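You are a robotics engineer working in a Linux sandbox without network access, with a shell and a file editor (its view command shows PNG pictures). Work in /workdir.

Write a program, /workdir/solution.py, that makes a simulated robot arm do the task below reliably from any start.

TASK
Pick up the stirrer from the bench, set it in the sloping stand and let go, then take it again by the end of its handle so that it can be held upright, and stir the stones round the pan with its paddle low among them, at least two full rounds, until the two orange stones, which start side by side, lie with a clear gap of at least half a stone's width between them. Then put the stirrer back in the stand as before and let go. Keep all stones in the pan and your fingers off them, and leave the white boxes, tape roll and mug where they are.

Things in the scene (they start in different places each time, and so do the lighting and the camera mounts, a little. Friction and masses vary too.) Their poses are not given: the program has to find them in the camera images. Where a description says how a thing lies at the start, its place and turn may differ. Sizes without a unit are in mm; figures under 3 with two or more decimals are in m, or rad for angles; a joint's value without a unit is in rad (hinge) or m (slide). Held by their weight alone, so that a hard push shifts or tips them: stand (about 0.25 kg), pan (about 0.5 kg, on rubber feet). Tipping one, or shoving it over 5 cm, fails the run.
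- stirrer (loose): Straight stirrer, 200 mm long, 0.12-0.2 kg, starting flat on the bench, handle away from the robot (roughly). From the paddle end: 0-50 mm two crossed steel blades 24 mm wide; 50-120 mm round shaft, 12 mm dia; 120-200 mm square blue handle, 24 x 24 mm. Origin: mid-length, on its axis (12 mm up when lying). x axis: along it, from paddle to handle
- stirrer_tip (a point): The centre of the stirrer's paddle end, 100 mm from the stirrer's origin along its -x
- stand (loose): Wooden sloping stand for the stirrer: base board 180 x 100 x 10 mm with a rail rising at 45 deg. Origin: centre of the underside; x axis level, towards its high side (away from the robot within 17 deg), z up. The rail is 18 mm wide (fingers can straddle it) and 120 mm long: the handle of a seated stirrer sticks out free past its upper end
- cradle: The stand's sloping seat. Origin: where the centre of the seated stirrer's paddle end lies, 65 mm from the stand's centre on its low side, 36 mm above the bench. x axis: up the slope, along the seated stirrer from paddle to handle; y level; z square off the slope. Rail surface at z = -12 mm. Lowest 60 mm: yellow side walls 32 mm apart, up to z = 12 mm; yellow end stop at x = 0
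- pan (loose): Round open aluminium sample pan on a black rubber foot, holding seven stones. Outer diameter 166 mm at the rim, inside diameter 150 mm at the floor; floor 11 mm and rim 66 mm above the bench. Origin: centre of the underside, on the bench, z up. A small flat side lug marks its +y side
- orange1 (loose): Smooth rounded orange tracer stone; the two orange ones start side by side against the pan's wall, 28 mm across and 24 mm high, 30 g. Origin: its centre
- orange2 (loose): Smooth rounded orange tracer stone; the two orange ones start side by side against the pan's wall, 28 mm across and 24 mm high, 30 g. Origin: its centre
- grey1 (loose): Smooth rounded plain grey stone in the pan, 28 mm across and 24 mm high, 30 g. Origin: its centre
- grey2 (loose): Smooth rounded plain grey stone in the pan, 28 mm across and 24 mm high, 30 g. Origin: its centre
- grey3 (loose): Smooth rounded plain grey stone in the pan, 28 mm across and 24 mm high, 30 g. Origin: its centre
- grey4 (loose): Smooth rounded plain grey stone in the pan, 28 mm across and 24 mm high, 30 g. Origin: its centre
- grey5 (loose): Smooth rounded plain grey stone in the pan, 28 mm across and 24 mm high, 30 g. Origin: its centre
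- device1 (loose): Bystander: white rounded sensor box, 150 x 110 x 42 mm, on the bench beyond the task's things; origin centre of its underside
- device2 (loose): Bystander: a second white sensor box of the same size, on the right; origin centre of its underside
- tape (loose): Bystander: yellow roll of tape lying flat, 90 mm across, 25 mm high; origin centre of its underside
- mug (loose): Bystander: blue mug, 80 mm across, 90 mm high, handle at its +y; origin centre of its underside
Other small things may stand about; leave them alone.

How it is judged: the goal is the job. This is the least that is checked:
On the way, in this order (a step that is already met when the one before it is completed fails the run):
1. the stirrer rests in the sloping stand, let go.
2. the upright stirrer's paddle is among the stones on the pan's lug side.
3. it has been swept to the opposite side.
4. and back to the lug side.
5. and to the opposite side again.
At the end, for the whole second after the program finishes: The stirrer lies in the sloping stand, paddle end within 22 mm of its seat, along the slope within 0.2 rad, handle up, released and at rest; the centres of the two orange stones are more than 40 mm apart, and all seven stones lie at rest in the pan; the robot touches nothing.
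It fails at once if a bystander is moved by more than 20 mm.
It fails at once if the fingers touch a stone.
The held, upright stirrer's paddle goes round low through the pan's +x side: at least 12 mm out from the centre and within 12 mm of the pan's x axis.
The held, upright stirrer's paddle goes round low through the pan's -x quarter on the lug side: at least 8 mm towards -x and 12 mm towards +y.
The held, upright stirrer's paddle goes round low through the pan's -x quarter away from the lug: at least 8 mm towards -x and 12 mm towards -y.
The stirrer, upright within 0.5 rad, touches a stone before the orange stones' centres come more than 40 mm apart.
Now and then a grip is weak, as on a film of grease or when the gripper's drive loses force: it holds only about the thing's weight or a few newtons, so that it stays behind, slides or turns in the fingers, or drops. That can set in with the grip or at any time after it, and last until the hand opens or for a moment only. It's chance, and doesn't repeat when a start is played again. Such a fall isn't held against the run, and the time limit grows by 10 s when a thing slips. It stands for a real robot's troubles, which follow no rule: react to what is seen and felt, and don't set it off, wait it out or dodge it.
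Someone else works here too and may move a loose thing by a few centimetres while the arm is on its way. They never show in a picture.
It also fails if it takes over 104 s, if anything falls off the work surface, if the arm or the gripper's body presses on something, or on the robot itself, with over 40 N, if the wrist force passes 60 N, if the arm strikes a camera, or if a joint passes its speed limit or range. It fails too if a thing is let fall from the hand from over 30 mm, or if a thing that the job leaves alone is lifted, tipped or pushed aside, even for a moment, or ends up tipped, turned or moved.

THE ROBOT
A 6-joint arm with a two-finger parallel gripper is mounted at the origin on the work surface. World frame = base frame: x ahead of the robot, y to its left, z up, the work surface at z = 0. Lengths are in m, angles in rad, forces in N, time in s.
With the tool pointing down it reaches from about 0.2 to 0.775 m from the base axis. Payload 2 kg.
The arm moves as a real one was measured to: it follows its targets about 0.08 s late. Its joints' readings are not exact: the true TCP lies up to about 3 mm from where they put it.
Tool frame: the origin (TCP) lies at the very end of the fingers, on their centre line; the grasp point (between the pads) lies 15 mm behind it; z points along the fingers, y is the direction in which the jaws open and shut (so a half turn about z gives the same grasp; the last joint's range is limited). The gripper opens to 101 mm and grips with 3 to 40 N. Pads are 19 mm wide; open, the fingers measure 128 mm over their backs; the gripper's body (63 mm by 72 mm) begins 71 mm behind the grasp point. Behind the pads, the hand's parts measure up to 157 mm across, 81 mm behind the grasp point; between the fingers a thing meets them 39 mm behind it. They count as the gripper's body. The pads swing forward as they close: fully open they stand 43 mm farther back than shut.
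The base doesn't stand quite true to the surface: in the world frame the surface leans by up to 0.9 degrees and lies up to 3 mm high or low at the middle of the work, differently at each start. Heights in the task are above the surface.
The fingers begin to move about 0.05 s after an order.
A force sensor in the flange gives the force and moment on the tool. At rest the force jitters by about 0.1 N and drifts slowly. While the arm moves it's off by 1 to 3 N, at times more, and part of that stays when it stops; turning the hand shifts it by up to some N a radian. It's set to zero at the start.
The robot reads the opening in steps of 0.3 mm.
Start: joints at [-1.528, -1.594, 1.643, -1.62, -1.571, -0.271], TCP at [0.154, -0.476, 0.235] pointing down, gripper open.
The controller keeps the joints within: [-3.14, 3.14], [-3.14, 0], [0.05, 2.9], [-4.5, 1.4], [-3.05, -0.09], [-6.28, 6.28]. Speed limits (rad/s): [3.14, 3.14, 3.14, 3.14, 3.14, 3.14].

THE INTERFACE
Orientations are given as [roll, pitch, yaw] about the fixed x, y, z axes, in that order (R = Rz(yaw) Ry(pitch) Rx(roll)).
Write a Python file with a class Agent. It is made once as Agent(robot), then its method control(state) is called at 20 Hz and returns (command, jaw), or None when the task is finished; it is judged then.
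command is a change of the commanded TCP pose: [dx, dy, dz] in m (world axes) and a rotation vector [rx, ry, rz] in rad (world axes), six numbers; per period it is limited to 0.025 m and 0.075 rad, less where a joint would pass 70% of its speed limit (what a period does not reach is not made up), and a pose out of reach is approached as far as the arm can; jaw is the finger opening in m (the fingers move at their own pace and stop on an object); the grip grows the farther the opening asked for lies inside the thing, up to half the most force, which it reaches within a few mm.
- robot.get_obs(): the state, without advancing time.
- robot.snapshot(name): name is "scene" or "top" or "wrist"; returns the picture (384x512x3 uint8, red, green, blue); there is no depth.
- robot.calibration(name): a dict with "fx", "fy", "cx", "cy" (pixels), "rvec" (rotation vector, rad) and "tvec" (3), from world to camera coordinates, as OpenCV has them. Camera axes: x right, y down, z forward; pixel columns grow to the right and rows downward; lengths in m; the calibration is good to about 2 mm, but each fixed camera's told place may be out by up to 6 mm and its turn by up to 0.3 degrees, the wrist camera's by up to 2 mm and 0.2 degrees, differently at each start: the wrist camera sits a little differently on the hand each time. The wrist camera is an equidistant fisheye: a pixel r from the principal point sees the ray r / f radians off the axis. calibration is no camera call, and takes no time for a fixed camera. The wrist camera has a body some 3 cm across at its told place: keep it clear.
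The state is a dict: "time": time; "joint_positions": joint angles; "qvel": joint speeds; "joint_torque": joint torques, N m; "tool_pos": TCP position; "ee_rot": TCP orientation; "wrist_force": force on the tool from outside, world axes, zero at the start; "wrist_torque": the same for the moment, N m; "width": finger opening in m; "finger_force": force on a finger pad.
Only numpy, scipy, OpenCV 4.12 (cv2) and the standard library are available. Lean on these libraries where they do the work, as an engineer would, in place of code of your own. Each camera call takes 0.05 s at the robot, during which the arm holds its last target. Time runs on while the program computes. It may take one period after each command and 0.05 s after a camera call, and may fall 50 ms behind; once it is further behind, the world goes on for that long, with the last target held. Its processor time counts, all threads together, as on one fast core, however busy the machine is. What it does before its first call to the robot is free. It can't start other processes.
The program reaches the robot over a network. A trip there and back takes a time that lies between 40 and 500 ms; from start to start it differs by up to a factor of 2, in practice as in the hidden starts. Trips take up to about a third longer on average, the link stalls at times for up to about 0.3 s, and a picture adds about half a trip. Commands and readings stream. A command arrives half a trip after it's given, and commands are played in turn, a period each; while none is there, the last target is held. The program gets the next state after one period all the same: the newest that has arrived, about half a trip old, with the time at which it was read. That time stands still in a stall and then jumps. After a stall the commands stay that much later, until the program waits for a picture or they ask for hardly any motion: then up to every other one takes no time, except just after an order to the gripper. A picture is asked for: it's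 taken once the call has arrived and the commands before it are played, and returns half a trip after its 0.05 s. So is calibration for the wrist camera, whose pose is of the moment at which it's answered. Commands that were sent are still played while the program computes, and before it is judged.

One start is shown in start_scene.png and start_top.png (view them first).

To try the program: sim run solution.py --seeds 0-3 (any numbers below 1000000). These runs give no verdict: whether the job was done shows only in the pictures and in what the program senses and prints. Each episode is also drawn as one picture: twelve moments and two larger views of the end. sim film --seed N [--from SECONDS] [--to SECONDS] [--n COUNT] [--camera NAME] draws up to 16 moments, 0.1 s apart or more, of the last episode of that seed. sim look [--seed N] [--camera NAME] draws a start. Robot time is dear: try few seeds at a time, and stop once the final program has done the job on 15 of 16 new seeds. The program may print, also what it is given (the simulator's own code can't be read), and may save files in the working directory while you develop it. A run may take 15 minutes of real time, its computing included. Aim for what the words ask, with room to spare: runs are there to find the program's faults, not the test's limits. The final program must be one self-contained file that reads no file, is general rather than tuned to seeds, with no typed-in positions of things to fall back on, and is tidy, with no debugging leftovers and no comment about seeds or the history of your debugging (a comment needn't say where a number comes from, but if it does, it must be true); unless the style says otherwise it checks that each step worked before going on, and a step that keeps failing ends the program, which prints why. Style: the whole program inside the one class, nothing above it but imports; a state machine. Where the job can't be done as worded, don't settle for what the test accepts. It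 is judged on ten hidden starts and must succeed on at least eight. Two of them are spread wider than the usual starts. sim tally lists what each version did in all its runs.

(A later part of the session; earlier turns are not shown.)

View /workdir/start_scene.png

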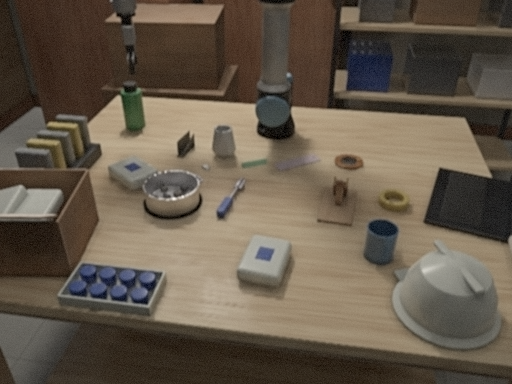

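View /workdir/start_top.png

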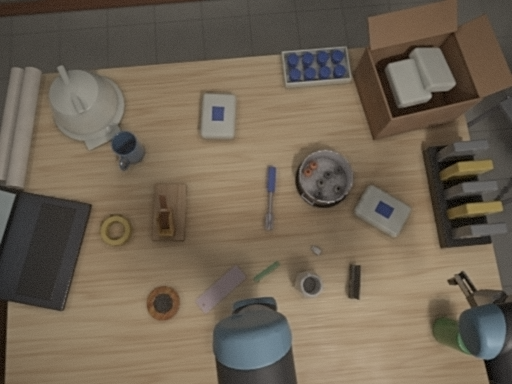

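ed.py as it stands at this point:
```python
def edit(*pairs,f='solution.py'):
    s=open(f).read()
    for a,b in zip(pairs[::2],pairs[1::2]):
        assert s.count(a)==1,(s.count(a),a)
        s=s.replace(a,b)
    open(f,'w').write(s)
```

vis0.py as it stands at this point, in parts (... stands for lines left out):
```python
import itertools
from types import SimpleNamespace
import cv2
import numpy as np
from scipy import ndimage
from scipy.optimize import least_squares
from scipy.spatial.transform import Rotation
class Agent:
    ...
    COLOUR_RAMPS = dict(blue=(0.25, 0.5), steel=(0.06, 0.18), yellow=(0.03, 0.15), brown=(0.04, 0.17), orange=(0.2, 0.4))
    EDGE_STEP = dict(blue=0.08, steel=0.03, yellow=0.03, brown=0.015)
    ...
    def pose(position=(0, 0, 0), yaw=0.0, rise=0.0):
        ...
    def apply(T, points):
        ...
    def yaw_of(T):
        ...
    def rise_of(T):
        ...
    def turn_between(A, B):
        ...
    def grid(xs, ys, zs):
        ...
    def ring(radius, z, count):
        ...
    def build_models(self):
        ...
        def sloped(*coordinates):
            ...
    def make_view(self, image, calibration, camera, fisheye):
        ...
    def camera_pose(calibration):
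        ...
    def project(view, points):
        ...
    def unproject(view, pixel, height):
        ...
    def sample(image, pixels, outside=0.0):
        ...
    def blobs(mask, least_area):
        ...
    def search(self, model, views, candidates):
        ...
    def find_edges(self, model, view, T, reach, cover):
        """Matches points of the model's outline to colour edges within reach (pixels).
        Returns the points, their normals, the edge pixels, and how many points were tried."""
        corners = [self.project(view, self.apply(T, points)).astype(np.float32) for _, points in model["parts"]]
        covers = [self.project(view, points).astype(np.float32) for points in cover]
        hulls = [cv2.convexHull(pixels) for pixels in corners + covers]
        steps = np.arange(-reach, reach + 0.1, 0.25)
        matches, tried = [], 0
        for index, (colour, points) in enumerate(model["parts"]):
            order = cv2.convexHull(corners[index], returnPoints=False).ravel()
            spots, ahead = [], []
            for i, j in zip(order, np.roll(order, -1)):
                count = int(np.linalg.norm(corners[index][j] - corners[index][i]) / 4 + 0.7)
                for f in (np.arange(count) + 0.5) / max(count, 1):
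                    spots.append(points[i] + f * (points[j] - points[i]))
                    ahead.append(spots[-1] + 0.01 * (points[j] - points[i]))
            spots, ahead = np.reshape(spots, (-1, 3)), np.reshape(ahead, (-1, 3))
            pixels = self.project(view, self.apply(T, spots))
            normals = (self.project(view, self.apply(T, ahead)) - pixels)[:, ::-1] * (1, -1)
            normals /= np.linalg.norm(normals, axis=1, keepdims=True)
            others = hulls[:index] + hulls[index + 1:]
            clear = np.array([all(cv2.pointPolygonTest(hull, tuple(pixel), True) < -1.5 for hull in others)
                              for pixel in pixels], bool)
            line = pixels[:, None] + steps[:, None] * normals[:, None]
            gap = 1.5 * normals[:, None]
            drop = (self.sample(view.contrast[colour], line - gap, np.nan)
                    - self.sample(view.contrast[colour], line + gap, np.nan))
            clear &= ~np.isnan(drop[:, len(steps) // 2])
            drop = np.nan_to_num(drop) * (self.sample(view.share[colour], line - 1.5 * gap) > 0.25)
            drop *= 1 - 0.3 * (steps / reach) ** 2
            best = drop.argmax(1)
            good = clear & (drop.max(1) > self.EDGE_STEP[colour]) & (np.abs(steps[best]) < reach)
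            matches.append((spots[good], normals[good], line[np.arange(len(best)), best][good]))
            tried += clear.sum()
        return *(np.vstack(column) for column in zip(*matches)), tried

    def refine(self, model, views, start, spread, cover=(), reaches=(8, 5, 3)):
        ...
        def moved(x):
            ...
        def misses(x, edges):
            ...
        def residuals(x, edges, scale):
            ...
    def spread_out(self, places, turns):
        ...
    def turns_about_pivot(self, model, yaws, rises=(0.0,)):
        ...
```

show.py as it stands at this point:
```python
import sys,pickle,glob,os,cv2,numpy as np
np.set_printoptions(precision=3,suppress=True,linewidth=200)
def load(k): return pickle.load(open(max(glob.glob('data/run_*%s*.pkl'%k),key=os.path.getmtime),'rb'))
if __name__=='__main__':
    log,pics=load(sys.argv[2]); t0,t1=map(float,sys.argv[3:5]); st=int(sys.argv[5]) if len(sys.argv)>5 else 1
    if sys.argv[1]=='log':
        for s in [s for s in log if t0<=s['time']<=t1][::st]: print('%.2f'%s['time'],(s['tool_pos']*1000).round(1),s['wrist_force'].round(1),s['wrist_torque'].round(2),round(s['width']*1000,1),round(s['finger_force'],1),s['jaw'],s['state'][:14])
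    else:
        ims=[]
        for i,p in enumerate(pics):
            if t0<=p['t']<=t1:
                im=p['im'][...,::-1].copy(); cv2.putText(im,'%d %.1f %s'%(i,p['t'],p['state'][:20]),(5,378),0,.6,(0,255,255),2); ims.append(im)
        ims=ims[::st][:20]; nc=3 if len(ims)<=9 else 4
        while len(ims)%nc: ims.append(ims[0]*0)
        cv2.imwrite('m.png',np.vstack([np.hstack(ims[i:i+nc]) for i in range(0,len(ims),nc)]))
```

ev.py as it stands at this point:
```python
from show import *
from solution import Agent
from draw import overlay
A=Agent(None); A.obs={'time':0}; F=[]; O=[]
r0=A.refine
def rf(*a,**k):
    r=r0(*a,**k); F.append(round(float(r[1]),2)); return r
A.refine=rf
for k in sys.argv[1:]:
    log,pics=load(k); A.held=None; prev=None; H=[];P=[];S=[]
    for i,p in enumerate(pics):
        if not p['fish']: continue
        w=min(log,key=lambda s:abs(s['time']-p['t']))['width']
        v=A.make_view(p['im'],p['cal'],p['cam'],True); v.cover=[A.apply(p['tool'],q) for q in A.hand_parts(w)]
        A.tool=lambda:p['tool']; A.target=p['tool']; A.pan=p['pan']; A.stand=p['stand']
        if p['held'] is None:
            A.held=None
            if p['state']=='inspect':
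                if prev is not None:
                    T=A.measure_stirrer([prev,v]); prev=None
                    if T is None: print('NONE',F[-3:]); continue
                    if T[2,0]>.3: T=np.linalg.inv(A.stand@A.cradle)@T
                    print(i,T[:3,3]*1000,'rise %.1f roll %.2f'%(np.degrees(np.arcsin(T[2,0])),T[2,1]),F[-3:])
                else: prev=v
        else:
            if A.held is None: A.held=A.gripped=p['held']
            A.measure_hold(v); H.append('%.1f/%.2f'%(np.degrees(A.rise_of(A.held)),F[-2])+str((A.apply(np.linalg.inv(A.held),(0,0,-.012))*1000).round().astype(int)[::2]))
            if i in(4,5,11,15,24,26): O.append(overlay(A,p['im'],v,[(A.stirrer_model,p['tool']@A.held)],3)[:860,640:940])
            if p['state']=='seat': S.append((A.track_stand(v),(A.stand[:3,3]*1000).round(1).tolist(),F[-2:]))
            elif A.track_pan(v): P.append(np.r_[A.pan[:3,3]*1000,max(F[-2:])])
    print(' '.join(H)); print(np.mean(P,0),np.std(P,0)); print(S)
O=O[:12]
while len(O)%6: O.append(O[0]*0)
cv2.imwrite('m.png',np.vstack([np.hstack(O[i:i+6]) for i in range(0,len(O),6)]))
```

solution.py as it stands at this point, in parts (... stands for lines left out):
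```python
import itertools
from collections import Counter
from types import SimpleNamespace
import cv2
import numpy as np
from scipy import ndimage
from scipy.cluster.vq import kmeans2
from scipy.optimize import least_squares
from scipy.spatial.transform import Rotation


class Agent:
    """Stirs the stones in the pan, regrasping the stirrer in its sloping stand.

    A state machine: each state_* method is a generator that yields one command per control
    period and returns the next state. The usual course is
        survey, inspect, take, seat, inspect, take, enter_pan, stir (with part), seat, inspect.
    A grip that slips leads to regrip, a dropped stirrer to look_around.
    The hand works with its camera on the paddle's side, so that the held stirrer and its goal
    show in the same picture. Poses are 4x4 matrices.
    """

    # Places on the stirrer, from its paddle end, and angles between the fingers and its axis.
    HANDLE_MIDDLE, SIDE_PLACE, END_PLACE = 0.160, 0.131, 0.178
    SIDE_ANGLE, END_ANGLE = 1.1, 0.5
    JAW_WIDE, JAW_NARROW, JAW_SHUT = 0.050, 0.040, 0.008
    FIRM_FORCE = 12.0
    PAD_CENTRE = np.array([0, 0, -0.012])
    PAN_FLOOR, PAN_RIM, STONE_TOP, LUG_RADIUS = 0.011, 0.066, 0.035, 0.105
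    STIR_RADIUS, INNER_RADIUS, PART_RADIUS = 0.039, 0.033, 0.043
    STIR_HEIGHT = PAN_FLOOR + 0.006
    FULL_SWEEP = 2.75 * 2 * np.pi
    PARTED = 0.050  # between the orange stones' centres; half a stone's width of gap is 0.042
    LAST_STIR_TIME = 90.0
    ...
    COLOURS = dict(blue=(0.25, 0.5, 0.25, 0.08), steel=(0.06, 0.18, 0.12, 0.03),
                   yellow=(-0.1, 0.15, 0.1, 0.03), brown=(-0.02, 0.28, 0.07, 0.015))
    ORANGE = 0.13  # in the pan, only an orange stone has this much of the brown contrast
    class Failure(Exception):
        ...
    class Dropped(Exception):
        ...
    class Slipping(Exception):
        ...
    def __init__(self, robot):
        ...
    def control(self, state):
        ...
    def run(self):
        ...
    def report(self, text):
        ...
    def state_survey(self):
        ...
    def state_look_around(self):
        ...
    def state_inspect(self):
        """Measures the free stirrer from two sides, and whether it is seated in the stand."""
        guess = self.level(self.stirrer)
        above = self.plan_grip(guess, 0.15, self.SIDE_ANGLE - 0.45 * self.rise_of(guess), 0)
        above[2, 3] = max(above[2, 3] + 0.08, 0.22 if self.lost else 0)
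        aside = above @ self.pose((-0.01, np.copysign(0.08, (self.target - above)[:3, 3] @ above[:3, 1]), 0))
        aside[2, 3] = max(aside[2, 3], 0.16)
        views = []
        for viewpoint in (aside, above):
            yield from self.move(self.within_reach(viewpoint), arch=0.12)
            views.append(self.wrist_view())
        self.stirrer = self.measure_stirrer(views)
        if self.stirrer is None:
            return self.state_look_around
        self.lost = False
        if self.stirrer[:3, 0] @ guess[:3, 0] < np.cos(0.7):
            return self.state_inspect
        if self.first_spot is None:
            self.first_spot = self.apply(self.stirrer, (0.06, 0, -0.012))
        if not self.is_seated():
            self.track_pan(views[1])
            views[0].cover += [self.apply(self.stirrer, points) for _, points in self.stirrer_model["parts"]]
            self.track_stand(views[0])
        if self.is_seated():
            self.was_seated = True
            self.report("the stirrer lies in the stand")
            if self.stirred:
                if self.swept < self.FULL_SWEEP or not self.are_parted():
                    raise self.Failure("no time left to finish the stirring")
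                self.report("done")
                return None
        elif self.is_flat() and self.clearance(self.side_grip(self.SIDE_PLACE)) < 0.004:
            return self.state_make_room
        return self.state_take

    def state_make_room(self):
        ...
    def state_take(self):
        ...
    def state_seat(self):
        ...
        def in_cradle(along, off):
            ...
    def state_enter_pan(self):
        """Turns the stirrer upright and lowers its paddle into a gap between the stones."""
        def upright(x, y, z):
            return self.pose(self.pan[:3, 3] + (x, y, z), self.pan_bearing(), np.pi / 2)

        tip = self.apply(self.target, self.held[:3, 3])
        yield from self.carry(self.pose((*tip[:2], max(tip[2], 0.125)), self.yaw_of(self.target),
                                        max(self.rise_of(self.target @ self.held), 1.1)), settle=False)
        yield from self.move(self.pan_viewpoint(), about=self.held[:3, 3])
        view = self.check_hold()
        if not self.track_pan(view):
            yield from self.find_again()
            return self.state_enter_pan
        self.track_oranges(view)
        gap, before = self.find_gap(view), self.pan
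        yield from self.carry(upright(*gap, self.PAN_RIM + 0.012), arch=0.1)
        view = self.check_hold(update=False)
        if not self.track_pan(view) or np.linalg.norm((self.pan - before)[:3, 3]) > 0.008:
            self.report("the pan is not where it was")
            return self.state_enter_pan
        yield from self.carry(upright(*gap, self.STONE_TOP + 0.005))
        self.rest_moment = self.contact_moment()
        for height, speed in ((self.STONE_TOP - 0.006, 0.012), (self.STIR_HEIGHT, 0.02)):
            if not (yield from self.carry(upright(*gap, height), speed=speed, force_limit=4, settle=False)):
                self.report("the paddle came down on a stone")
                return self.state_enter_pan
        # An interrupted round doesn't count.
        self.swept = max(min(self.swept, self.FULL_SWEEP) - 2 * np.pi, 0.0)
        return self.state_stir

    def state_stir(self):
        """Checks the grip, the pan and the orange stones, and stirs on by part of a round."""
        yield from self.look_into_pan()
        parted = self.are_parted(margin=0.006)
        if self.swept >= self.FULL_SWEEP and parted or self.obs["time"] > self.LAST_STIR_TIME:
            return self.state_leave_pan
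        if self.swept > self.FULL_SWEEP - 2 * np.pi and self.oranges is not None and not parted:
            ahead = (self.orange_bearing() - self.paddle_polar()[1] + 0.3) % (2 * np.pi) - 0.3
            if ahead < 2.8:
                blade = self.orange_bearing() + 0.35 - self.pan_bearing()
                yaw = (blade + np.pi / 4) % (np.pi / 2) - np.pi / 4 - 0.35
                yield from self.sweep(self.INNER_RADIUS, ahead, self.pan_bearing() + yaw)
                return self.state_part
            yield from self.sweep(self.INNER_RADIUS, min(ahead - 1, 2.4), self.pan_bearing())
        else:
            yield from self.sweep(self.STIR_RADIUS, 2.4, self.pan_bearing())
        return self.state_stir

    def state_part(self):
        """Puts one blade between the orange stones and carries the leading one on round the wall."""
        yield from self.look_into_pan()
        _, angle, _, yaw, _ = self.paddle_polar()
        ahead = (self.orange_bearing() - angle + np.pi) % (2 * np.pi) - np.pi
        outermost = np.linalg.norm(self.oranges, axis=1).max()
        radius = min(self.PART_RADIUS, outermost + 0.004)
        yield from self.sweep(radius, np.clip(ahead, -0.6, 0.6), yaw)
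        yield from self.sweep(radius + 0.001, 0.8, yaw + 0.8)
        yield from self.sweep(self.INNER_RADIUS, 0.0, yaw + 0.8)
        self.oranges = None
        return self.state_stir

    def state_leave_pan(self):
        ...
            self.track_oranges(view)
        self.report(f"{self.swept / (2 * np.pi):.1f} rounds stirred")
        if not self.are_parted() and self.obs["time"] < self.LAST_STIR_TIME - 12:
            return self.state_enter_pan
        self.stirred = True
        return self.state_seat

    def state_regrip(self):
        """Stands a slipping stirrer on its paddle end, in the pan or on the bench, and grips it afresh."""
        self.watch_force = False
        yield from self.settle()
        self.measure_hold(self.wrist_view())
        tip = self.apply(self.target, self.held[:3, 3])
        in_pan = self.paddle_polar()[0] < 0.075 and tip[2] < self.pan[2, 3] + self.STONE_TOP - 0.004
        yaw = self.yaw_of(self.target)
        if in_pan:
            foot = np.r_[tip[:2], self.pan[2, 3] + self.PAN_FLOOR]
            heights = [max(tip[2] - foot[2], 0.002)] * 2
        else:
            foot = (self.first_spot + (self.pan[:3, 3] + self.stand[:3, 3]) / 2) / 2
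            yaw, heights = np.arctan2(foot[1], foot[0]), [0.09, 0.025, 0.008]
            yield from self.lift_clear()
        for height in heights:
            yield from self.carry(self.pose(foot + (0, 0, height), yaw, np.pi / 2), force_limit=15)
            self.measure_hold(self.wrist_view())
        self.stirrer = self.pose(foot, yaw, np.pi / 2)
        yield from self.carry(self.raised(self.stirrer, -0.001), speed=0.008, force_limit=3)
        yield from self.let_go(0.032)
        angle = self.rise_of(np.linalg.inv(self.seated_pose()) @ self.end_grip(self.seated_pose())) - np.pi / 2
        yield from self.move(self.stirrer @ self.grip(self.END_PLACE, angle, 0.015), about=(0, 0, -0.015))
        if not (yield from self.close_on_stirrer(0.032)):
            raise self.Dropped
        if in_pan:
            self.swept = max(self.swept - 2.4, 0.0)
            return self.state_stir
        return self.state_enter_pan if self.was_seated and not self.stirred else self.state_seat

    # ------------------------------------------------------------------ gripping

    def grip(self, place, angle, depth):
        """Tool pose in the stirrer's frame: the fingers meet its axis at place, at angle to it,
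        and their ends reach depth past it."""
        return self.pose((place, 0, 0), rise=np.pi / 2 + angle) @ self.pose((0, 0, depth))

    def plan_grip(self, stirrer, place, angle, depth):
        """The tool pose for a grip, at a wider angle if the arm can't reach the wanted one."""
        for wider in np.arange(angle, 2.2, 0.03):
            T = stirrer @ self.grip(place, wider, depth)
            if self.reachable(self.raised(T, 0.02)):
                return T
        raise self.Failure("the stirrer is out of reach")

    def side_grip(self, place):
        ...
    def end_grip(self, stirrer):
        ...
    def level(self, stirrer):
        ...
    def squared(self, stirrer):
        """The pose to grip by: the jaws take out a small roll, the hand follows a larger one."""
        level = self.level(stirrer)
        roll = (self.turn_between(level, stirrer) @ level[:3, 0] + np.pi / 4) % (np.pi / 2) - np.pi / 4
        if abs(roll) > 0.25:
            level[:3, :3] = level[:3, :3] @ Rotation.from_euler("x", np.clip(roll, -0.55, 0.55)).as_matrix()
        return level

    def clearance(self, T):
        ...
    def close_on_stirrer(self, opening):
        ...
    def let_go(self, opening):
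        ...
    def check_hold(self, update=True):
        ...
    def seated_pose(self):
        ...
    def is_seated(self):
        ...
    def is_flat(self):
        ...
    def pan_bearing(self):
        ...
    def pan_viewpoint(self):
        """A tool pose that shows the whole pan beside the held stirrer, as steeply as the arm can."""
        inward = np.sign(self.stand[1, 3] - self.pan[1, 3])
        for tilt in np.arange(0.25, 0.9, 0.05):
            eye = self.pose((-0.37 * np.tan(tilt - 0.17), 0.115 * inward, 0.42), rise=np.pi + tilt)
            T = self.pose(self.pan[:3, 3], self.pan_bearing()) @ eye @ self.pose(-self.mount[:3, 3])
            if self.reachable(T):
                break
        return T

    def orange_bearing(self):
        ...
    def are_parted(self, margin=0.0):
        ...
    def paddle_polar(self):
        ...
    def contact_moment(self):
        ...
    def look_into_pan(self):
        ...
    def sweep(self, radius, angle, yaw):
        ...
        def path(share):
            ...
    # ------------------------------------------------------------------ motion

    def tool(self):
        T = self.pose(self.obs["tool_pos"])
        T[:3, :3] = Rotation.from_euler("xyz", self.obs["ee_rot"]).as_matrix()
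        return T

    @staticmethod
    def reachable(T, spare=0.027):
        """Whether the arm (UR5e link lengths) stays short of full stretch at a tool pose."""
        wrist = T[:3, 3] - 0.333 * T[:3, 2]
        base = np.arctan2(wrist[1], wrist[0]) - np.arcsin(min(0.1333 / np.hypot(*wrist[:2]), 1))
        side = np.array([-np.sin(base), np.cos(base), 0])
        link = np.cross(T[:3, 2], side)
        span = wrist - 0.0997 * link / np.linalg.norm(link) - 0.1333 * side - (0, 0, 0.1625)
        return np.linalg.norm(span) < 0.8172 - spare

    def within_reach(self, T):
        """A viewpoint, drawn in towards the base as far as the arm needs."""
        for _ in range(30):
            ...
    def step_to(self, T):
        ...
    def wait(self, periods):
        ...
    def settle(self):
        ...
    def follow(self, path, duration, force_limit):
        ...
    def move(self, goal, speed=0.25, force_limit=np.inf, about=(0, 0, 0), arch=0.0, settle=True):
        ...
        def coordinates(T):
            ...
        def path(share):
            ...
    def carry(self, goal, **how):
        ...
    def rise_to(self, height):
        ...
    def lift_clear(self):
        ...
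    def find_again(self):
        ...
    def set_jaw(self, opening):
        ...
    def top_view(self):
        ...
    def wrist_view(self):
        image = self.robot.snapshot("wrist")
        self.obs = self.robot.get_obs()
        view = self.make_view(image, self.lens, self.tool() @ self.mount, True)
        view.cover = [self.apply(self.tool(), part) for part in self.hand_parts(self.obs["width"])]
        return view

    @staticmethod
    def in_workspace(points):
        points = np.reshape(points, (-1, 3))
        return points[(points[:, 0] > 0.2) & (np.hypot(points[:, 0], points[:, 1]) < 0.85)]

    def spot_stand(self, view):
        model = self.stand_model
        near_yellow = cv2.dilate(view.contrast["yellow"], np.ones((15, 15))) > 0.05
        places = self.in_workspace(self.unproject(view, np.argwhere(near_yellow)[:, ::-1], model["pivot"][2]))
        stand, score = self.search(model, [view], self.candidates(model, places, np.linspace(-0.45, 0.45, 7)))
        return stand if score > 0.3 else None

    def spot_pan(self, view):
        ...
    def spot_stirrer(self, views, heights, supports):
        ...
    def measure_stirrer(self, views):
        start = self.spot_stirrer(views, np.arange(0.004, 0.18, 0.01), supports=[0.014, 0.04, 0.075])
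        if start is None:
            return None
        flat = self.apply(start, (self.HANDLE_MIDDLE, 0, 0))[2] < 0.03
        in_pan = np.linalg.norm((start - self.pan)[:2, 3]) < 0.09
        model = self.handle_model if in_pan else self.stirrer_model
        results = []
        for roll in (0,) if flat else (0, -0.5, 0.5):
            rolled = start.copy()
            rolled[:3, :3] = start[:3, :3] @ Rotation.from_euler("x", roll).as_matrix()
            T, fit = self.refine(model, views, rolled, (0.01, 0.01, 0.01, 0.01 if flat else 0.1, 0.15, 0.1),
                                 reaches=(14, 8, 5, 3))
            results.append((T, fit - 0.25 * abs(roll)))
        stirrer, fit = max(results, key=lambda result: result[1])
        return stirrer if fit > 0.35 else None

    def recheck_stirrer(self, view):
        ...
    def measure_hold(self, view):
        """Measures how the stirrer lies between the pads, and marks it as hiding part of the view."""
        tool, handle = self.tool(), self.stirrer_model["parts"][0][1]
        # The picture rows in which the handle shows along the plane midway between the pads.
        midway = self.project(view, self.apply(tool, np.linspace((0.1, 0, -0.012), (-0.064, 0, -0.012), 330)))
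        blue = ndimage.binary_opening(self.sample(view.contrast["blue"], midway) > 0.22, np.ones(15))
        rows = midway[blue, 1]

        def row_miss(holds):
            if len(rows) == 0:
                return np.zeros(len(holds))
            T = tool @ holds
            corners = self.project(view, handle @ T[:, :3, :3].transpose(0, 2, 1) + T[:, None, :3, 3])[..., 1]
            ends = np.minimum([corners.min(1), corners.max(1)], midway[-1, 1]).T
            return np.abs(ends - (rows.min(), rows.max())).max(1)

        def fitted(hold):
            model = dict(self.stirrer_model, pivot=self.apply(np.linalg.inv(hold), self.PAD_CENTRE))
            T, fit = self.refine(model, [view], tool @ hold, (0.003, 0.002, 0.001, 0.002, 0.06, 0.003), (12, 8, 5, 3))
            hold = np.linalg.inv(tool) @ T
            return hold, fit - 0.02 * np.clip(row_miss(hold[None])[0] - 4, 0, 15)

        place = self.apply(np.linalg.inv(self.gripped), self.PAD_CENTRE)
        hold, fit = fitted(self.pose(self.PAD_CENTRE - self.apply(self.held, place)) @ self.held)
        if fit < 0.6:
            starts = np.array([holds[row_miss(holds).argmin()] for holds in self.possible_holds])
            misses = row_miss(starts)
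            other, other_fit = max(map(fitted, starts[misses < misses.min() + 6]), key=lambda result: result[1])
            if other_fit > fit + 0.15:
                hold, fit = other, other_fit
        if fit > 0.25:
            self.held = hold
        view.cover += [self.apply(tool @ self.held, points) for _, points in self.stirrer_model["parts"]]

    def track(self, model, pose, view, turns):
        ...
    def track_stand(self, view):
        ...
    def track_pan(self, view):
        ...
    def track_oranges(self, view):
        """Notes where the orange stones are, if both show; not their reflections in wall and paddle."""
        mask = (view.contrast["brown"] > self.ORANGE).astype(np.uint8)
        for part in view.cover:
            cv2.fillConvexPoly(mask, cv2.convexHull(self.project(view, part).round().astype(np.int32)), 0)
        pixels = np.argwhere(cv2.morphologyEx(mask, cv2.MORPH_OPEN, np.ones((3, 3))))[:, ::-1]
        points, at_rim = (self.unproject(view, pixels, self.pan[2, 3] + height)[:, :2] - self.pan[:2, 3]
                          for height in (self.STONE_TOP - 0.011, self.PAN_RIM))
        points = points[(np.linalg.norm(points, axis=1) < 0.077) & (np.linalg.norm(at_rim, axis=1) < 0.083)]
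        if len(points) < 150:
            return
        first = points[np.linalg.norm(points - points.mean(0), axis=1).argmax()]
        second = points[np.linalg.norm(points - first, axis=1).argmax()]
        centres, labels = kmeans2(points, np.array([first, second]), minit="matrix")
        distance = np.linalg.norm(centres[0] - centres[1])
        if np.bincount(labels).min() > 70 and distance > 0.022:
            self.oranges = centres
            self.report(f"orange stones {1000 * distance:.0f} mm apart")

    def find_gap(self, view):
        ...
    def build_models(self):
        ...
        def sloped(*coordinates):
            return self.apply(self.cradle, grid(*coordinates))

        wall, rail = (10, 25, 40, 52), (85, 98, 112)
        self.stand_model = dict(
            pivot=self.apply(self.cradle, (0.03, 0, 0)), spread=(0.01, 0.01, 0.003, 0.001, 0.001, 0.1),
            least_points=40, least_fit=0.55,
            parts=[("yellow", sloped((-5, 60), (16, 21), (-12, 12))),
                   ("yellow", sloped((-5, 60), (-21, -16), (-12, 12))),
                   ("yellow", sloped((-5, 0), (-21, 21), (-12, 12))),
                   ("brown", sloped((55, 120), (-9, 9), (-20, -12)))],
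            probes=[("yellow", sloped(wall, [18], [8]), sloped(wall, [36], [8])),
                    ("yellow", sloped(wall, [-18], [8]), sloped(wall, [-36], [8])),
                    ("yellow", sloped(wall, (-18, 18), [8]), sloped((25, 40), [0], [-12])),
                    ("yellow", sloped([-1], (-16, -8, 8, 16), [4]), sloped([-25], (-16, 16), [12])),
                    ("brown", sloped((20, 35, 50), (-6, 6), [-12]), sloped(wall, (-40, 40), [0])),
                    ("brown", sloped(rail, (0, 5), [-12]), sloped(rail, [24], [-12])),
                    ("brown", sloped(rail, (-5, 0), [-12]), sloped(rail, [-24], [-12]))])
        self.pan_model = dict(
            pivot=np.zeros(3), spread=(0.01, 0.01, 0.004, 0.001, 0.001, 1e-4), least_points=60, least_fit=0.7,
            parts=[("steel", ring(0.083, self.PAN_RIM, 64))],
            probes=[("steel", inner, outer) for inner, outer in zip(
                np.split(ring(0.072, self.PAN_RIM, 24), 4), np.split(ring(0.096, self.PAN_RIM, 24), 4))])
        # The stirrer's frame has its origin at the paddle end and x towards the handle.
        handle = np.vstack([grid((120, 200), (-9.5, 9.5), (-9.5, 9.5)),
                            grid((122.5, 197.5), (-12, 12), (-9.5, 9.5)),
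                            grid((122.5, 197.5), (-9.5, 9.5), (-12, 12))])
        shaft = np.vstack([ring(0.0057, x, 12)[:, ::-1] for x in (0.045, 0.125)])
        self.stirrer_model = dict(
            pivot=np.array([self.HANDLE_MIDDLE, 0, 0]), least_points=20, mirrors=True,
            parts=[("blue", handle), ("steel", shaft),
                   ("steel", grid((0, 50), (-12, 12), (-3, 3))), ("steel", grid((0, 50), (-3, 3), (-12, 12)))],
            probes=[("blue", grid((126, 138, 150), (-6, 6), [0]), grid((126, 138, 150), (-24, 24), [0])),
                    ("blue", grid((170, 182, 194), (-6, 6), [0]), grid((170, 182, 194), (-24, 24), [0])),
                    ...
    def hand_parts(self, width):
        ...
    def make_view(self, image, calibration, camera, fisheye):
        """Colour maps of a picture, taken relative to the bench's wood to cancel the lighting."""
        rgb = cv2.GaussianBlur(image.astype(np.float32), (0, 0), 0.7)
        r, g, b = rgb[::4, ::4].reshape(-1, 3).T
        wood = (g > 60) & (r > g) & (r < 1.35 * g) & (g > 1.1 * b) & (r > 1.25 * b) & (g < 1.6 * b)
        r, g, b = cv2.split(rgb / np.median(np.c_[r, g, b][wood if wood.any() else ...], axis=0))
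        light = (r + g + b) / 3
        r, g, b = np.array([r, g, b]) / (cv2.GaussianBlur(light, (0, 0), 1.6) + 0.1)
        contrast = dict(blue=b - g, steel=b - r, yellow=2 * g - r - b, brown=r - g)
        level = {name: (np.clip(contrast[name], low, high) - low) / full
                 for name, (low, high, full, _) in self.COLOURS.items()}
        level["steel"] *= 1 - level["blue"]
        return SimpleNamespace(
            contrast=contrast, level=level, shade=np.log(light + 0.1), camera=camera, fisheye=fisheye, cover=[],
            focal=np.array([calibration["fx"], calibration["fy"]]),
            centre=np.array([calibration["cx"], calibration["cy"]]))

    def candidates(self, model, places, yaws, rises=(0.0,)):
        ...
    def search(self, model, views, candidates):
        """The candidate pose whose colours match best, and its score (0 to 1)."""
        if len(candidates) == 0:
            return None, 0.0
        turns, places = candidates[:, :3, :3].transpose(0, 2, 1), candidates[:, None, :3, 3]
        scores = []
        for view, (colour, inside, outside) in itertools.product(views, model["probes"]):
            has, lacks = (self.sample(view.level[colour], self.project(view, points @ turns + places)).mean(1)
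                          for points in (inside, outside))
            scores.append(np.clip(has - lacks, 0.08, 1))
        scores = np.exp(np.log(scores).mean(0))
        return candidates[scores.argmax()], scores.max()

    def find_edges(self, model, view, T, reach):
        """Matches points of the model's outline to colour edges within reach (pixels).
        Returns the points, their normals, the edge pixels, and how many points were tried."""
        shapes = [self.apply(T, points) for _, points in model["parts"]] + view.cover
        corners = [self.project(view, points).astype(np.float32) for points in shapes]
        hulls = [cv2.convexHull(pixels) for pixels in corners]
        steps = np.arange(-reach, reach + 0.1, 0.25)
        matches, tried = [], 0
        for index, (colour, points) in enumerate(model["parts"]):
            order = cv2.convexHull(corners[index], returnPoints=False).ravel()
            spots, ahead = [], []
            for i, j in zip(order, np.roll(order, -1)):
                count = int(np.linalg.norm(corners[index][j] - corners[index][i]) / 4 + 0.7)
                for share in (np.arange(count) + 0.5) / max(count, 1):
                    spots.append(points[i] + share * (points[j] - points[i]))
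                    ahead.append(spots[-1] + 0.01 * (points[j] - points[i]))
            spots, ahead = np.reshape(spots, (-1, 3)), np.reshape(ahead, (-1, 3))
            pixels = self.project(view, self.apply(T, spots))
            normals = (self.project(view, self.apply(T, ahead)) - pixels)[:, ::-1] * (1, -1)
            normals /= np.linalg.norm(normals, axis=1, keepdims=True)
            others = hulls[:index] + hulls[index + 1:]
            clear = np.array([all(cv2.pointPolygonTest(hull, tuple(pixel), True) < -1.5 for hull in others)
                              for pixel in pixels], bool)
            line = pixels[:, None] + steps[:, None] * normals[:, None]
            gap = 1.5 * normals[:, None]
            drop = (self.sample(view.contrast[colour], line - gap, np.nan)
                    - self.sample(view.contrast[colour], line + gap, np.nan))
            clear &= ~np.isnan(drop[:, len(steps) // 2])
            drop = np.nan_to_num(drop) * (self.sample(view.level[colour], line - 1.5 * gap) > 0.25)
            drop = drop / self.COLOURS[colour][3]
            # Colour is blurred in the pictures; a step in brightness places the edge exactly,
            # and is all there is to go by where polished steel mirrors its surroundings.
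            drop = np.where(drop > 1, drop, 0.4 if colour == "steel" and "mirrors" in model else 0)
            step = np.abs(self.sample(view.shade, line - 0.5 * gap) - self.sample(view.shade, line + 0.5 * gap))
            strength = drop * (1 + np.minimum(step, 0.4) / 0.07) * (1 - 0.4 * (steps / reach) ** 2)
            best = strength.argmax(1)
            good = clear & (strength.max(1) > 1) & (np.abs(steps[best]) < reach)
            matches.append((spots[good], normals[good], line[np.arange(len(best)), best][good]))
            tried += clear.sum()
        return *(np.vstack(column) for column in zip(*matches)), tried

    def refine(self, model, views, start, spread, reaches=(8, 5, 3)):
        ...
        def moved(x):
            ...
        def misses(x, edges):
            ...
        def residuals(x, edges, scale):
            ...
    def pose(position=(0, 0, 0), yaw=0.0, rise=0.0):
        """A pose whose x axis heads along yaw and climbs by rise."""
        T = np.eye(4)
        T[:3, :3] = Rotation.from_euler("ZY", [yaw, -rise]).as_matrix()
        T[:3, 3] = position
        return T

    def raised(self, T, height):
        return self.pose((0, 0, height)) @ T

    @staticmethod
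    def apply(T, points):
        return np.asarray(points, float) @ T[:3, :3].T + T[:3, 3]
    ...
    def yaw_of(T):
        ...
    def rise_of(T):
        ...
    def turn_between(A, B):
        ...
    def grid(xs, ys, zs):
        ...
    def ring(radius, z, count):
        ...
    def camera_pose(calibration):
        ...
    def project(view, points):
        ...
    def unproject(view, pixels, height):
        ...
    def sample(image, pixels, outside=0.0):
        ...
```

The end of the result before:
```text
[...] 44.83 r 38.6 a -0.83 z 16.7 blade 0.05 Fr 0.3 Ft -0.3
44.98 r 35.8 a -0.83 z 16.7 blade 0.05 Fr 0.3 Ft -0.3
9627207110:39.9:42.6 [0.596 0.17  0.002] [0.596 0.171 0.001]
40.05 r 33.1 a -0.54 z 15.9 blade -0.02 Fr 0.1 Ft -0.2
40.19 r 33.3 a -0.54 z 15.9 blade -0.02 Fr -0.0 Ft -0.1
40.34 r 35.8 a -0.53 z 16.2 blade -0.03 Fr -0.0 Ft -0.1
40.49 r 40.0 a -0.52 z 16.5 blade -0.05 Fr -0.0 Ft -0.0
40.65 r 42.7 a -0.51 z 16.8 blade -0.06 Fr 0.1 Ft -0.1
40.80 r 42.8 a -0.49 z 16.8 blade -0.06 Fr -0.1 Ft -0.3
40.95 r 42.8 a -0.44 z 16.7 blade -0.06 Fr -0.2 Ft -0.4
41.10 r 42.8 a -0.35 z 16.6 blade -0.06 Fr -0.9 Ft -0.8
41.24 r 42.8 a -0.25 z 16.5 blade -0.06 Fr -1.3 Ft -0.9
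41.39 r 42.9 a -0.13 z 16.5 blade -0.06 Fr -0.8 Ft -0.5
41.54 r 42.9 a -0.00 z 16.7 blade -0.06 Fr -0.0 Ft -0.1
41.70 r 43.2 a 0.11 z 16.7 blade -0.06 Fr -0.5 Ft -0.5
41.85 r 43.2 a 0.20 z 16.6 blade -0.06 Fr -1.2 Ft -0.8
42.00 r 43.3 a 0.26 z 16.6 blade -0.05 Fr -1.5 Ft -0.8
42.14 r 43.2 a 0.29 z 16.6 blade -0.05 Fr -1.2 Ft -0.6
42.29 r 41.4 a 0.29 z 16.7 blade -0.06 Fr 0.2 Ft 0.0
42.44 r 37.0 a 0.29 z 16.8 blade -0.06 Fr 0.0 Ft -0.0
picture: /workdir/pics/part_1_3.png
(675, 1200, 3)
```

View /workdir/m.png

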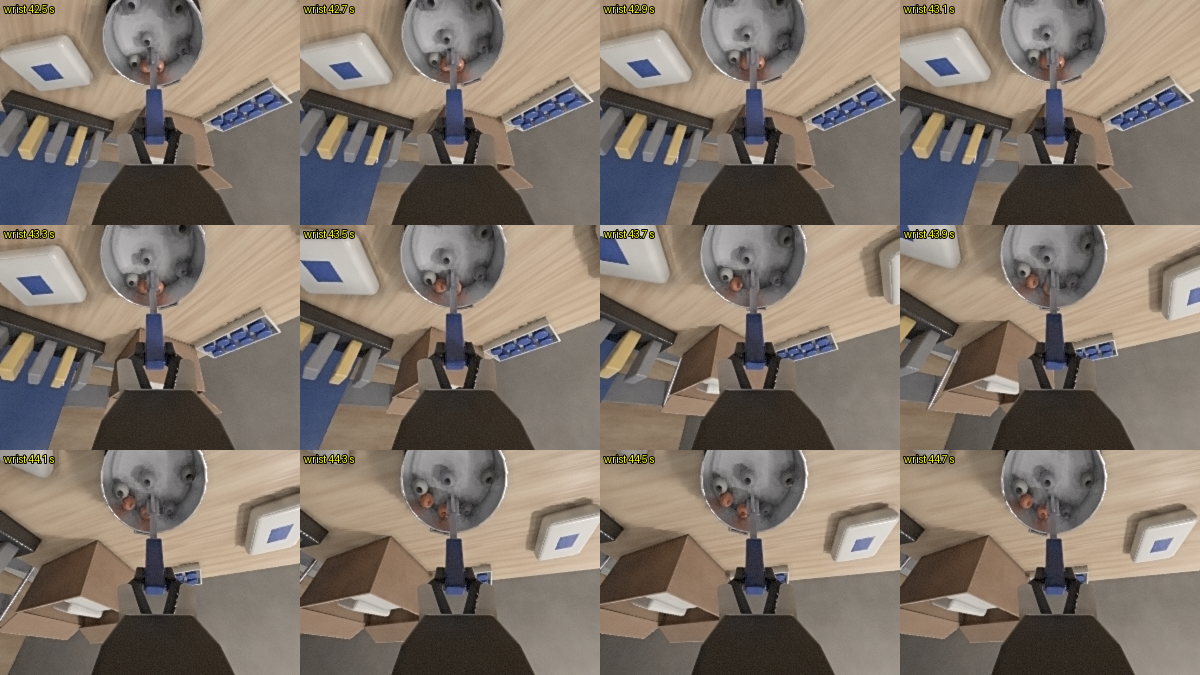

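```bash
cd /workdir; python3 - <<'E'
from ed import edit
s=open('solution.py').read()
def between(a,b): i=s.index(a); return s[i:s.index(b,i)]
edit(
# visibility
'''        view.cover = [self.apply(self.tool(), part) for part in self.hand_parts(self.obs["width"])]
        return view
''','''        self.hide(view, self.tool(), self.hand_parts(self.obs["width"]))
        return view

    def hide(self, view, T, parts):
        """Marks what lies behind these convex parts at pose T as unseen."""
        for points in parts:
            hull = cv2.convexHull(self.project(view, self.apply(T, points)).astype(np.float32))
            view.cover.append(hull)
            cv2.fillConvexPoly(view.visible, hull.round().astype(np.int32), 0)

    def hide_stirrer(self, view, T):
        self.hide(view, T, [points for _, points in self.stirrer_model["parts"]])
''',
'''views[0].cover += [self.apply(self.stirrer, points) for _, points in self.stirrer_model["parts"]]''','self.hide_stirrer(views[0], self.stirrer)',
'''view.cover += [self.apply(tool @ self.held, points) for _, points in self.stirrer_model["parts"]]''','self.hide_stirrer(view, tool @ self.held)',
'''shade=np.log(light + 0.1), camera=camera, fisheye=fisheye, cover=[],
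''','''shade=np.log(light + 0.1), camera=camera, fisheye=fisheye,
            cover=[], visible=np.ones_like(light),
''',
'''        shapes = [self.apply(T, points) for _, points in model["parts"]] + view.cover
        corners = [self.project(view, points).astype(np.float32) for points in shapes]
        hulls = [cv2.convexHull(pixels) for pixels in corners]
''','''        corners = [self.project(view, self.apply(T, points)).astype(np.float32) for _, points in model["parts"]]
        hulls = [cv2.convexHull(pixels) for pixels in corners] + view.cover
''',
between('        scores = []\n','        scores = np.exp'),'''
        def mean_level(view, colour, points):
            pixels = self.project(view, points @ turns + places)
            seen = self.sample(view.visible, pixels)
            total = (seen * self.sample(view.level[colour], pixels)).sum(1)
            return total / np.where(seen.sum(1) > 0.5, seen.sum(1), np.nan)

        scores = []
        for view, (colour, inside, outside) in itertools.product(views, model["probes"]):
            match = mean_level(view, colour, inside) - mean_level(view, colour, outside)
            scores.append(np.clip(np.nan_to_num(match, nan=0.3), 0.08, 1))  # an unseen probe says little
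''',
between('''        mask = (view.contrast["brown"] > self.ORANGE)''','        pixels = np.argwhere'),'''        mask = (view.visible * view.contrast["brown"] > self.ORANGE).astype(np.uint8)
''',
'''        if len(points) < 150:
''','''        stone_area = np.pi * (0.014 * view.focal[0] / np.linalg.norm((view.camera - self.pan)[:3, 3])) ** 2
        if len(points) < 0.3 * stone_area:
''','.min() > 70','.min() > 0.14 * stone_area',
'''            probes=[("blue", grid((126, 138, 150), (-6, 6), [0]), grid((126, 138, 150), (-24, 24), [0])),
                    ("blue", grid((170, 182, 194), (-6, 6), [0]), grid((170, 182, 194), (-24, 24), [0])),''',
'''            probes=[("blue", grid((126, 138, 150), (-6, 6), [0]), grid((100, 126, 138, 150), (-22, 22), [0])),
                    ("blue", grid((170, 182, 194), (-6, 6), [0]), grid((100, 170, 182, 194), (-22, 22), [0])),''',
# hold
'midway) > 0.22','midway) > 0.31',
'''        def fitted(hold):''','''        def fitted(hold, reaches=(12, 8, 5, 3)):''',
'0.06, 0.003), (12, 8, 5, 3))','0.06, 0.003), reaches)',
between('        hold, fit = fitted(self.pose','            starts ='),'''        expected = self.pose(self.PAD_CENTRE - self.apply(self.held, place)) @ self.held
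        hold, fit = fitted(expected, reaches=(3, 3))
        other, other_fit = fitted(expected)
        if other_fit > fit + 0.02:
            hold, fit = other, other_fit
        if fit < 0.5:
''',
'''        if fit > 0.25:
            self.held''','''        if fit > 0.35:
            self.held''',
# measure
between('        start = self.spot_stirrer(views, np.arange(0.004','        return stirrer if fit > 0.35'),'''        """The best fitting of the stirrer lying flat and, at several rolls, leaning on something."""
        results = [(None, 0.0)]
        for heights, supports, rolls, roll_spread in (
                (np.arange(0.002, 0.026, 0.005), (0.014, 0.04), [0], 0.01),
                (np.arange(0.03, 0.18, 0.01), (0.014, 0.04, 0.075), (0, -0.5, 0.5), 0.1)):
            start = self.spot_stirrer(views, heights, supports)
            for roll in rolls if start is not None else ():
                T, fit = self.refine(self.stirrer_model, views, self.rolled(start, roll),
                                     (0.01, 0.01, 0.01, roll_spread, 0.15, 0.1), reaches=(12, 8, 5, 3))
                score = self.search(self.handle_model, views, T[None])[1]
                results.append((T, fit * min(score / 0.7, 1) - 0.25 * abs(roll)))
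        stirrer, fit = max(results, key=lambda result: result[1])
''',
'''        if abs(roll) > 0.25:
            level[:3, :3] = level[:3, :3] @ Rotation.from_euler("x", np.clip(roll, -0.55, 0.55)).as_matrix()
        return level
''','''        return self.rolled(level, np.clip(roll, -0.55, 0.55)) if abs(roll) > 0.25 else level
''',
'''    def raised(self, T, height):''','''    @staticmethod
    def rolled(T, angle):
        roll = np.eye(4)
        roll[:3, :3] = Rotation.from_euler("x", angle).as_matrix()
        return T @ roll

    def raised(self, T, height):''',
# inspect viewpoints
between('        above = self.plan_grip(guess','        views = []'),'''        slope = np.clip(self.rise_of(guess), 0, 0.9)
        angle = self.SIDE_ANGLE - 0.45 * slope
        above = self.plan_grip(guess, 0.15, angle, 0)
        above[2, 3] = max(above[2, 3] + 0.08, 0.22 if self.lost else 0)
        side = np.copysign(0.08, (self.target - above)[:3, 3] @ above[:3, 1])
        aside = self.plan_grip(guess, 0.11, angle, 0.1 * slope - 0.19, offset=(-0.04, side, 0))
        aside[2, 3] = max(aside[2, 3], above[2, 3], 0.16)
''',
'''    def plan_grip(self, stirrer, place, angle, depth):''','''    def plan_grip(self, stirrer, place, angle, depth, offset=(0, 0, 0)):''',
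between('''        """The tool pose for a grip, at a wider''','            if self.reachable(self.raised'),'''        """The tool pose for a grip, offset in the tool frame, at the nearest angle that the arm reaches."""
        for change in sorted(np.arange(0.3 - angle, 2.2 - angle, 0.025), key=abs):
            T = stirrer @ self.grip(place, angle + change, depth) @ self.pose(offset)
''',
'''stays short of full stretch at a tool pose."""''','''is neither folded onto itself nor fully stretched at T."""''',
'return np.linalg.norm(span) < 0.8172 - spare','return 0.21 < np.linalg.norm(span) < 0.8172 - spare and np.hypot(*wrist[:2]) > 0.17',
# pan view
'np.arange(0.25, 0.9, 0.05)','np.arange(0.1, 0.9, 0.05)','np.tan(tilt - 0.17), 0.115 * inward, 0.42)','np.tan(tilt + 0.16), 0.115 * inward, 0.42)',
'self.sweep(radius + 0.001, 0.8, yaw + 0.8)','self.sweep(radius + 0.003, 0.8, yaw + 1.0)',
'self.sweep(self.INNER_RADIUS, 0.0, yaw + 0.8)','self.sweep(self.INNER_RADIUS, 0.0, yaw + 1.0)',
'+ 0.35 - self.pan_bearing()','+ 0.5 - self.pan_bearing()','np.pi / 4 - 0.35','np.pi / 4 - 0.5',
# regrip
'''            yaw, heights = np.arctan2(foot[1], foot[0]), [0.09, 0.025, 0.008]
''','''            yaw, heights = np.arctan2(foot[1], foot[0]), [0.09, 0.025, 0.008]
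            standing = self.pose(foot, yaw, np.pi / 2) @ np.linalg.inv(self.held)
            if self.rise_of(standing) > np.pi + 0.8 or not self.reachable(standing):
                # Held so much from the side it can't be stood up, but it can be laid in the stand.
                self.gripped = self.held
                return self.state_seat
''',
# final check
between('''                if self.swept < self.FULL_SWEEP or not''','        elif self.is_flat() and'),'''                return self.state_finish
''',
'''    def state_regrip(self):''','''    def state_finish(self):
        """Checks from above that the orange stones have stayed apart."""
        yield from self.settle()
        view = self.top_view()
        if self.track_pan(view):
            self.track_oranges(view)
        if self.swept >= self.FULL_SWEEP and self.are_parted(margin=-0.005):
            self.report("done")
            return None
        if self.obs["time"] > self.LAST_STIR_TIME - 20:
            raise self.Failure("no time is left to finish the stirring")
        self.stirred = False
        return self.state_take

    def state_regrip(self):''',
'''stir (with part), seat, inspect.''','''stir and part, leave_pan,
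        seat, inspect, finish.''',
'''        # An interrupted round doesn't count.
        self.swept = max(min(self.swept, self.FULL_SWEEP) - 2 * np.pi, 0.0)
''','''        if self.swept < self.FULL_SWEEP:  # an interrupted round doesn't count
            self.swept = max(self.swept - 2 * np.pi, 0.0)
''',
)
edit("""        if r is None or len(s._log)%400==0 and 0: _pk.dump((s._log,s._pics),open(s._name,'wb'))
""","""        if r is None or s._pics or len(s._log)>5:
            with open(s._name,'ab') as f: _pk.dump((s._log,s._pics),f)
            s._log=[]; s._pics=[]
""",f='harness.part')
edit("def load(k): return pickle.load(open(max(glob.glob('data/run_*%s*.pkl'%k),key=os.path.getmtime),'rb'))","""def load(k):
    f=open(max(glob.glob('data/run_*%s*.pkl'%k),key=os.path.getmtime),'rb'); L=[];P=[]
    try:
        while 1: a,b=pickle.load(f); L+=a; P+=b
    except EOFError: return L,P""",f='show.py')
edit("v.cover=[A.apply(p['tool'],q) for q in A.hand_parts(w)]","A.hide(v,p['tool'],A.hand_parts(w))","A.measure_hold(v); H.append('%.1f/%.2f'%(np.degrees(A.rise_of(A.held)),F[-2])","F.clear(); A.measure_hold(v); H.append('%.1f/%.2f,%.2f%s'%(np.degrees(A.rise_of(A.held)),F[0],F[1],'!'*(len(F)>2))",f='ev.py')
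E
python3 ev.py 9141762659 9141764049 9627028179 9627100126 9627207110; sed -i '/^log,pics=load/,$d' t.py; python3 t.py
```

```text
2 [442.431  -6.865  12.364] rise -1.1 roll 0.00 [0.84, 0.71, 0.77]
4 [453.411  23.934  10.554] rise 0.5 roll -0.00 [0.59, 0.61, 0.62]
10 [ 1.589 -0.254  2.908] rise -4.6 roll -0.02 [0.85, 0.73, 0.66]
30 [ 1.37  -1.385  2.962] rise -5.4 roll 0.00 [0.84, 0.64, 0.83]
207.2/0.81,0.78[134   6] 206.9/0.78,0.74[134   6] 207.2/0.92,0.91[134   6] 240.9/0.79,0.81[175  -1] 240.4/0.90,0.92[174  -1] 240.3/0.90,0.88[174  -1] 238.1/0.70,0.73[174  -1] 238.1/0.80,0.75[174  -1] 240.0/0.72,0.78[174  -1] 239.9/0.85,0.83[174  -1] 238.7/0.72,0.79[174  -1] 238.7/0.82,0.85[175  -1] 238.1/0.83,0.81[175  -1] 236.4/0.64,0.68[175  -1] 236.6/0.75,0.73[175  -1] 235.9/0.85,0.86[175  -1] -63.9/0.44,0.53![140   4] 235.4/0.05,0.00![174  -4] 235.1/0.88,0.83[175  -2] 235.0/0.89,0.90[175  -1]
[ 538.539 -185.117   -1.507    0.967] [1.095 1.136 0.852 0.028]
[(True, [460.3, 223.0, 1.5], [0.55, 0.86]), (True, [459.9, 222.3, 2.8], [0.95, 0.6]), (True, [459.8, 221.8, 3.1], [0.86, 0.86]), (True, [460.5, 222.4, 3.5], [0.92, 0.38])]
2 [441.164 -61.997   8.36 ] rise 1.4 roll 0.02 [0.66, 0.68, 0.59]
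8 [ 1.832 -0.824  3.386] rise -4.5 roll 0.02 [0.64, 0.64, 0.61]
30 [1.595 0.23  5.131] rise -5.9 roll -0.00 [0.63, 0.62, 0.66]
206.3/0.41,0.59[134   6] 206.5/0.64,0.80[134   6] 206.2/0.86,0.86[134   6] 239.2/0.85,0.90[175  -1] 238.8/0.97,0.96[174  -1] 238.4/0.84,0.84[174  -1] 238.3/0.75,0.73[174  -1] 237.9/0.74,0.76[174  -1] 238.2/0.74,0.73[174  -1] 238.7/0.66,0.67[175  -1] 239.3/0.69,0.74[174  -1] 239.4/0.76,0.77[174  -1] 239.5/0.69,0.66[174  -1] 239.3/0.71,0.71[175  -1] 238.8/0.70,0.65[174  -1] 238.9/0.69,0.75[174  -1] 238.9/0.66,0.65[175  -1] 239.2/0.76,0.76[174  -1] 239.0/0.76,0.74[174  -1] 239.2/0.98,0.97[174  -1] 239.6/0.95,0.96[175  -1] 239.7/0.96,0.96[175  -1]
[592.053 252.629   2.653   0.955] [0.639 1.138 0.764 0.025]
[(True, [534.9, -222.2, -1.3], [0.93, 0.93]), (True, [536.7, -222.5, -2.1], [0.95, 0.96]), (True, [534.9, -222.8, -1.9], [0.84, 0.84]), (True, [536.4, -222.2, -2.5], [0.92, 0.92])]
2 [365.376 107.987   9.343] rise 0.1 roll 0.00 [0.83, 0.68, 0.81]
8 [  3.692  -0.614 -11.051] rise 4.2 roll 0.06 [0.52, 0.53, 0.57]
29 [  2.787   0.575 -13.027] rise 4.1 roll 0.05 [0.5, 0.55, 0.51]
207.4/0.72,0.59[134   6] 208.0/0.79,0.78[134   6] 206.9/0.77,0.72[134   6] 238.5/0.67,0.83[176  -2] 238.4/0.94,0.93[176  -2] 238.2/0.82,0.84[176  -2] 237.8/0.70,0.68[176  -2] 238.1/0.71,0.69[176  -2] 238.1/0.77,0.77[176  -2] 237.9/0.77,0.78[176  -2] 238.0/0.76,0.77![176  -2] 238.0/0.90,0.90[176  -2] 237.8/0.88,0.88[176  -2] 236.7/0.67,0.67[176  -2] 236.8/0.63,0.67![176  -2] 236.9/0.83,0.82[176  -2] 236.2/0.78,0.79[176  -2] 236.2/0.76,0.76[176  -2] 237.2/0.94,0.95[176  -1] 237.3/0.92,0.92[176  -1] 237.3/0.90,0.92[176  -2]
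[ 554.279 -229.106   -2.779    0.989] [0.689 0.427 0.445 0.01 ]
[(True, [594.5, 298.1, -0.2], [0.82, 0.82]), (True, [597.6, 297.9, 0.4], [0.96, 0.95]), (True, [595.0, 298.0, -0.0], [0.86, 0.86]), (True, [596.8, 298.0, 0.8], [0.88, 0.88])]
2 [464.962 -33.11   14.297] rise -1.5 roll -0.01 [0.63, 0.58, 0.59]
8 [ 0.532 -0.188  0.313] rise -1.9 roll -0.01 [0.68, 0.58, 0.58]
29 [ 0.094 -0.362  1.042] rise -3.4 roll -0.00 [0.67, 0.58, 0.61]
206.2/0.70,0.71[134   6] 206.0/0.71,0.69[134   6] 206.0/0.81,0.84[134   6] 241.8/0.91,0.91[175  -1] 241.2/0.92,0.93[175  -1] 241.1/0.82,0.82[175  -1] 240.9/0.46,0.47![175  -1] 240.2/0.63,0.63[175  -1] 238.8/0.55,0.61[175  -1] 239.0/0.60,0.60[175  -1] -62.7/0.44,0.44![134   4] 269.1/0.00,0.00![170   0] 237.2/0.30,0.46![176   0] 237.2/0.81,0.81[175  -1] 237.7/0.57,0.57[175  -1] 237.6/0.50,0.50[175  -1] -67.1/0.43,0.43![120  -4] 236.8/0.00,0.05![176   0] 237.8/0.82,0.90[175  -1] 238.6/0.87,0.87[176  -1] 238.5/0.95,0.95[176  -1]
[640.151 146.202  -0.9     0.958] [0.905 0.939 0.761 0.037]
[(True, [544.8, -347.3, 2.5], [0.89, 0.49]), (True, [546.0, -347.3, 3.2], [0.83, 0.38]), (True, [544.1, -346.7, 5.4], [0.89, 0.89]), (True, [543.8, -346.5, 5.3], [0.86, 0.38])]
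2 [399.894  41.82   17.708] rise -1.3 roll 0.00 [0.74, 0.65, 0.77]
8 [1.178 0.248 0.143] rise -2.4 roll -0.02 [0.63, 0.66, 0.69]
27 [-0.236  0.726  2.037] rise -4.2 roll -0.03 [0.63, 0.62, 0.62]
206.8/0.79,0.82[134   6] 206.7/0.86,0.76[134   6] 206.6/0.91,0.90[134   5] 241.6/0.94,0.93[176  -1] 240.8/0.69,0.69[175  -1] 241.2/0.86,0.85[175  -1] 241.0/0.76,0.76[175  -1] 241.3/0.69,0.69[175  -1] 241.0/0.86,0.86[175  -1] 241.4/0.69,0.66[175  -1] 241.1/0.85,0.84[175  -1] 240.7/0.83,0.83[175  -1] 241.0/0.97,0.97[175  -1] 241.3/0.82,0.81[175  -1] 241.1/0.83,0.83[175  -1] 240.9/0.88,0.88[175  -1] 240.9/0.70,0.69[175  -1] 241.8/0.90,0.86[176  -1] 241.5/0.87,0.95[176  -1]
[596.615 170.856   1.383   0.979] [0.617 0.614 0.661 0.025]
[(True, [487.1, -258.9, 3.8], [0.91, 0.89]), (True, [488.2, -258.7, 4.6], [0.91, 0.95]), (True, [487.8, -258.9, 6.5], [0.87, 0.87]), (True, [489.8, -259.2, 6.4], [0.89, 0.38])]
Traceback (most recent call last):
  File "/workdir/t.py", line 13, in <module>
    S,P,R=A.spot_stand(top),A.spot_pan(top),A.spot_stirrer([top],[.012])
                                            ~~~~~~~~~~~~~~^^^^^^^^^^^^^^
TypeError: Agent.spot_stirrer() missing 1 required positional argument: 'supports'
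```

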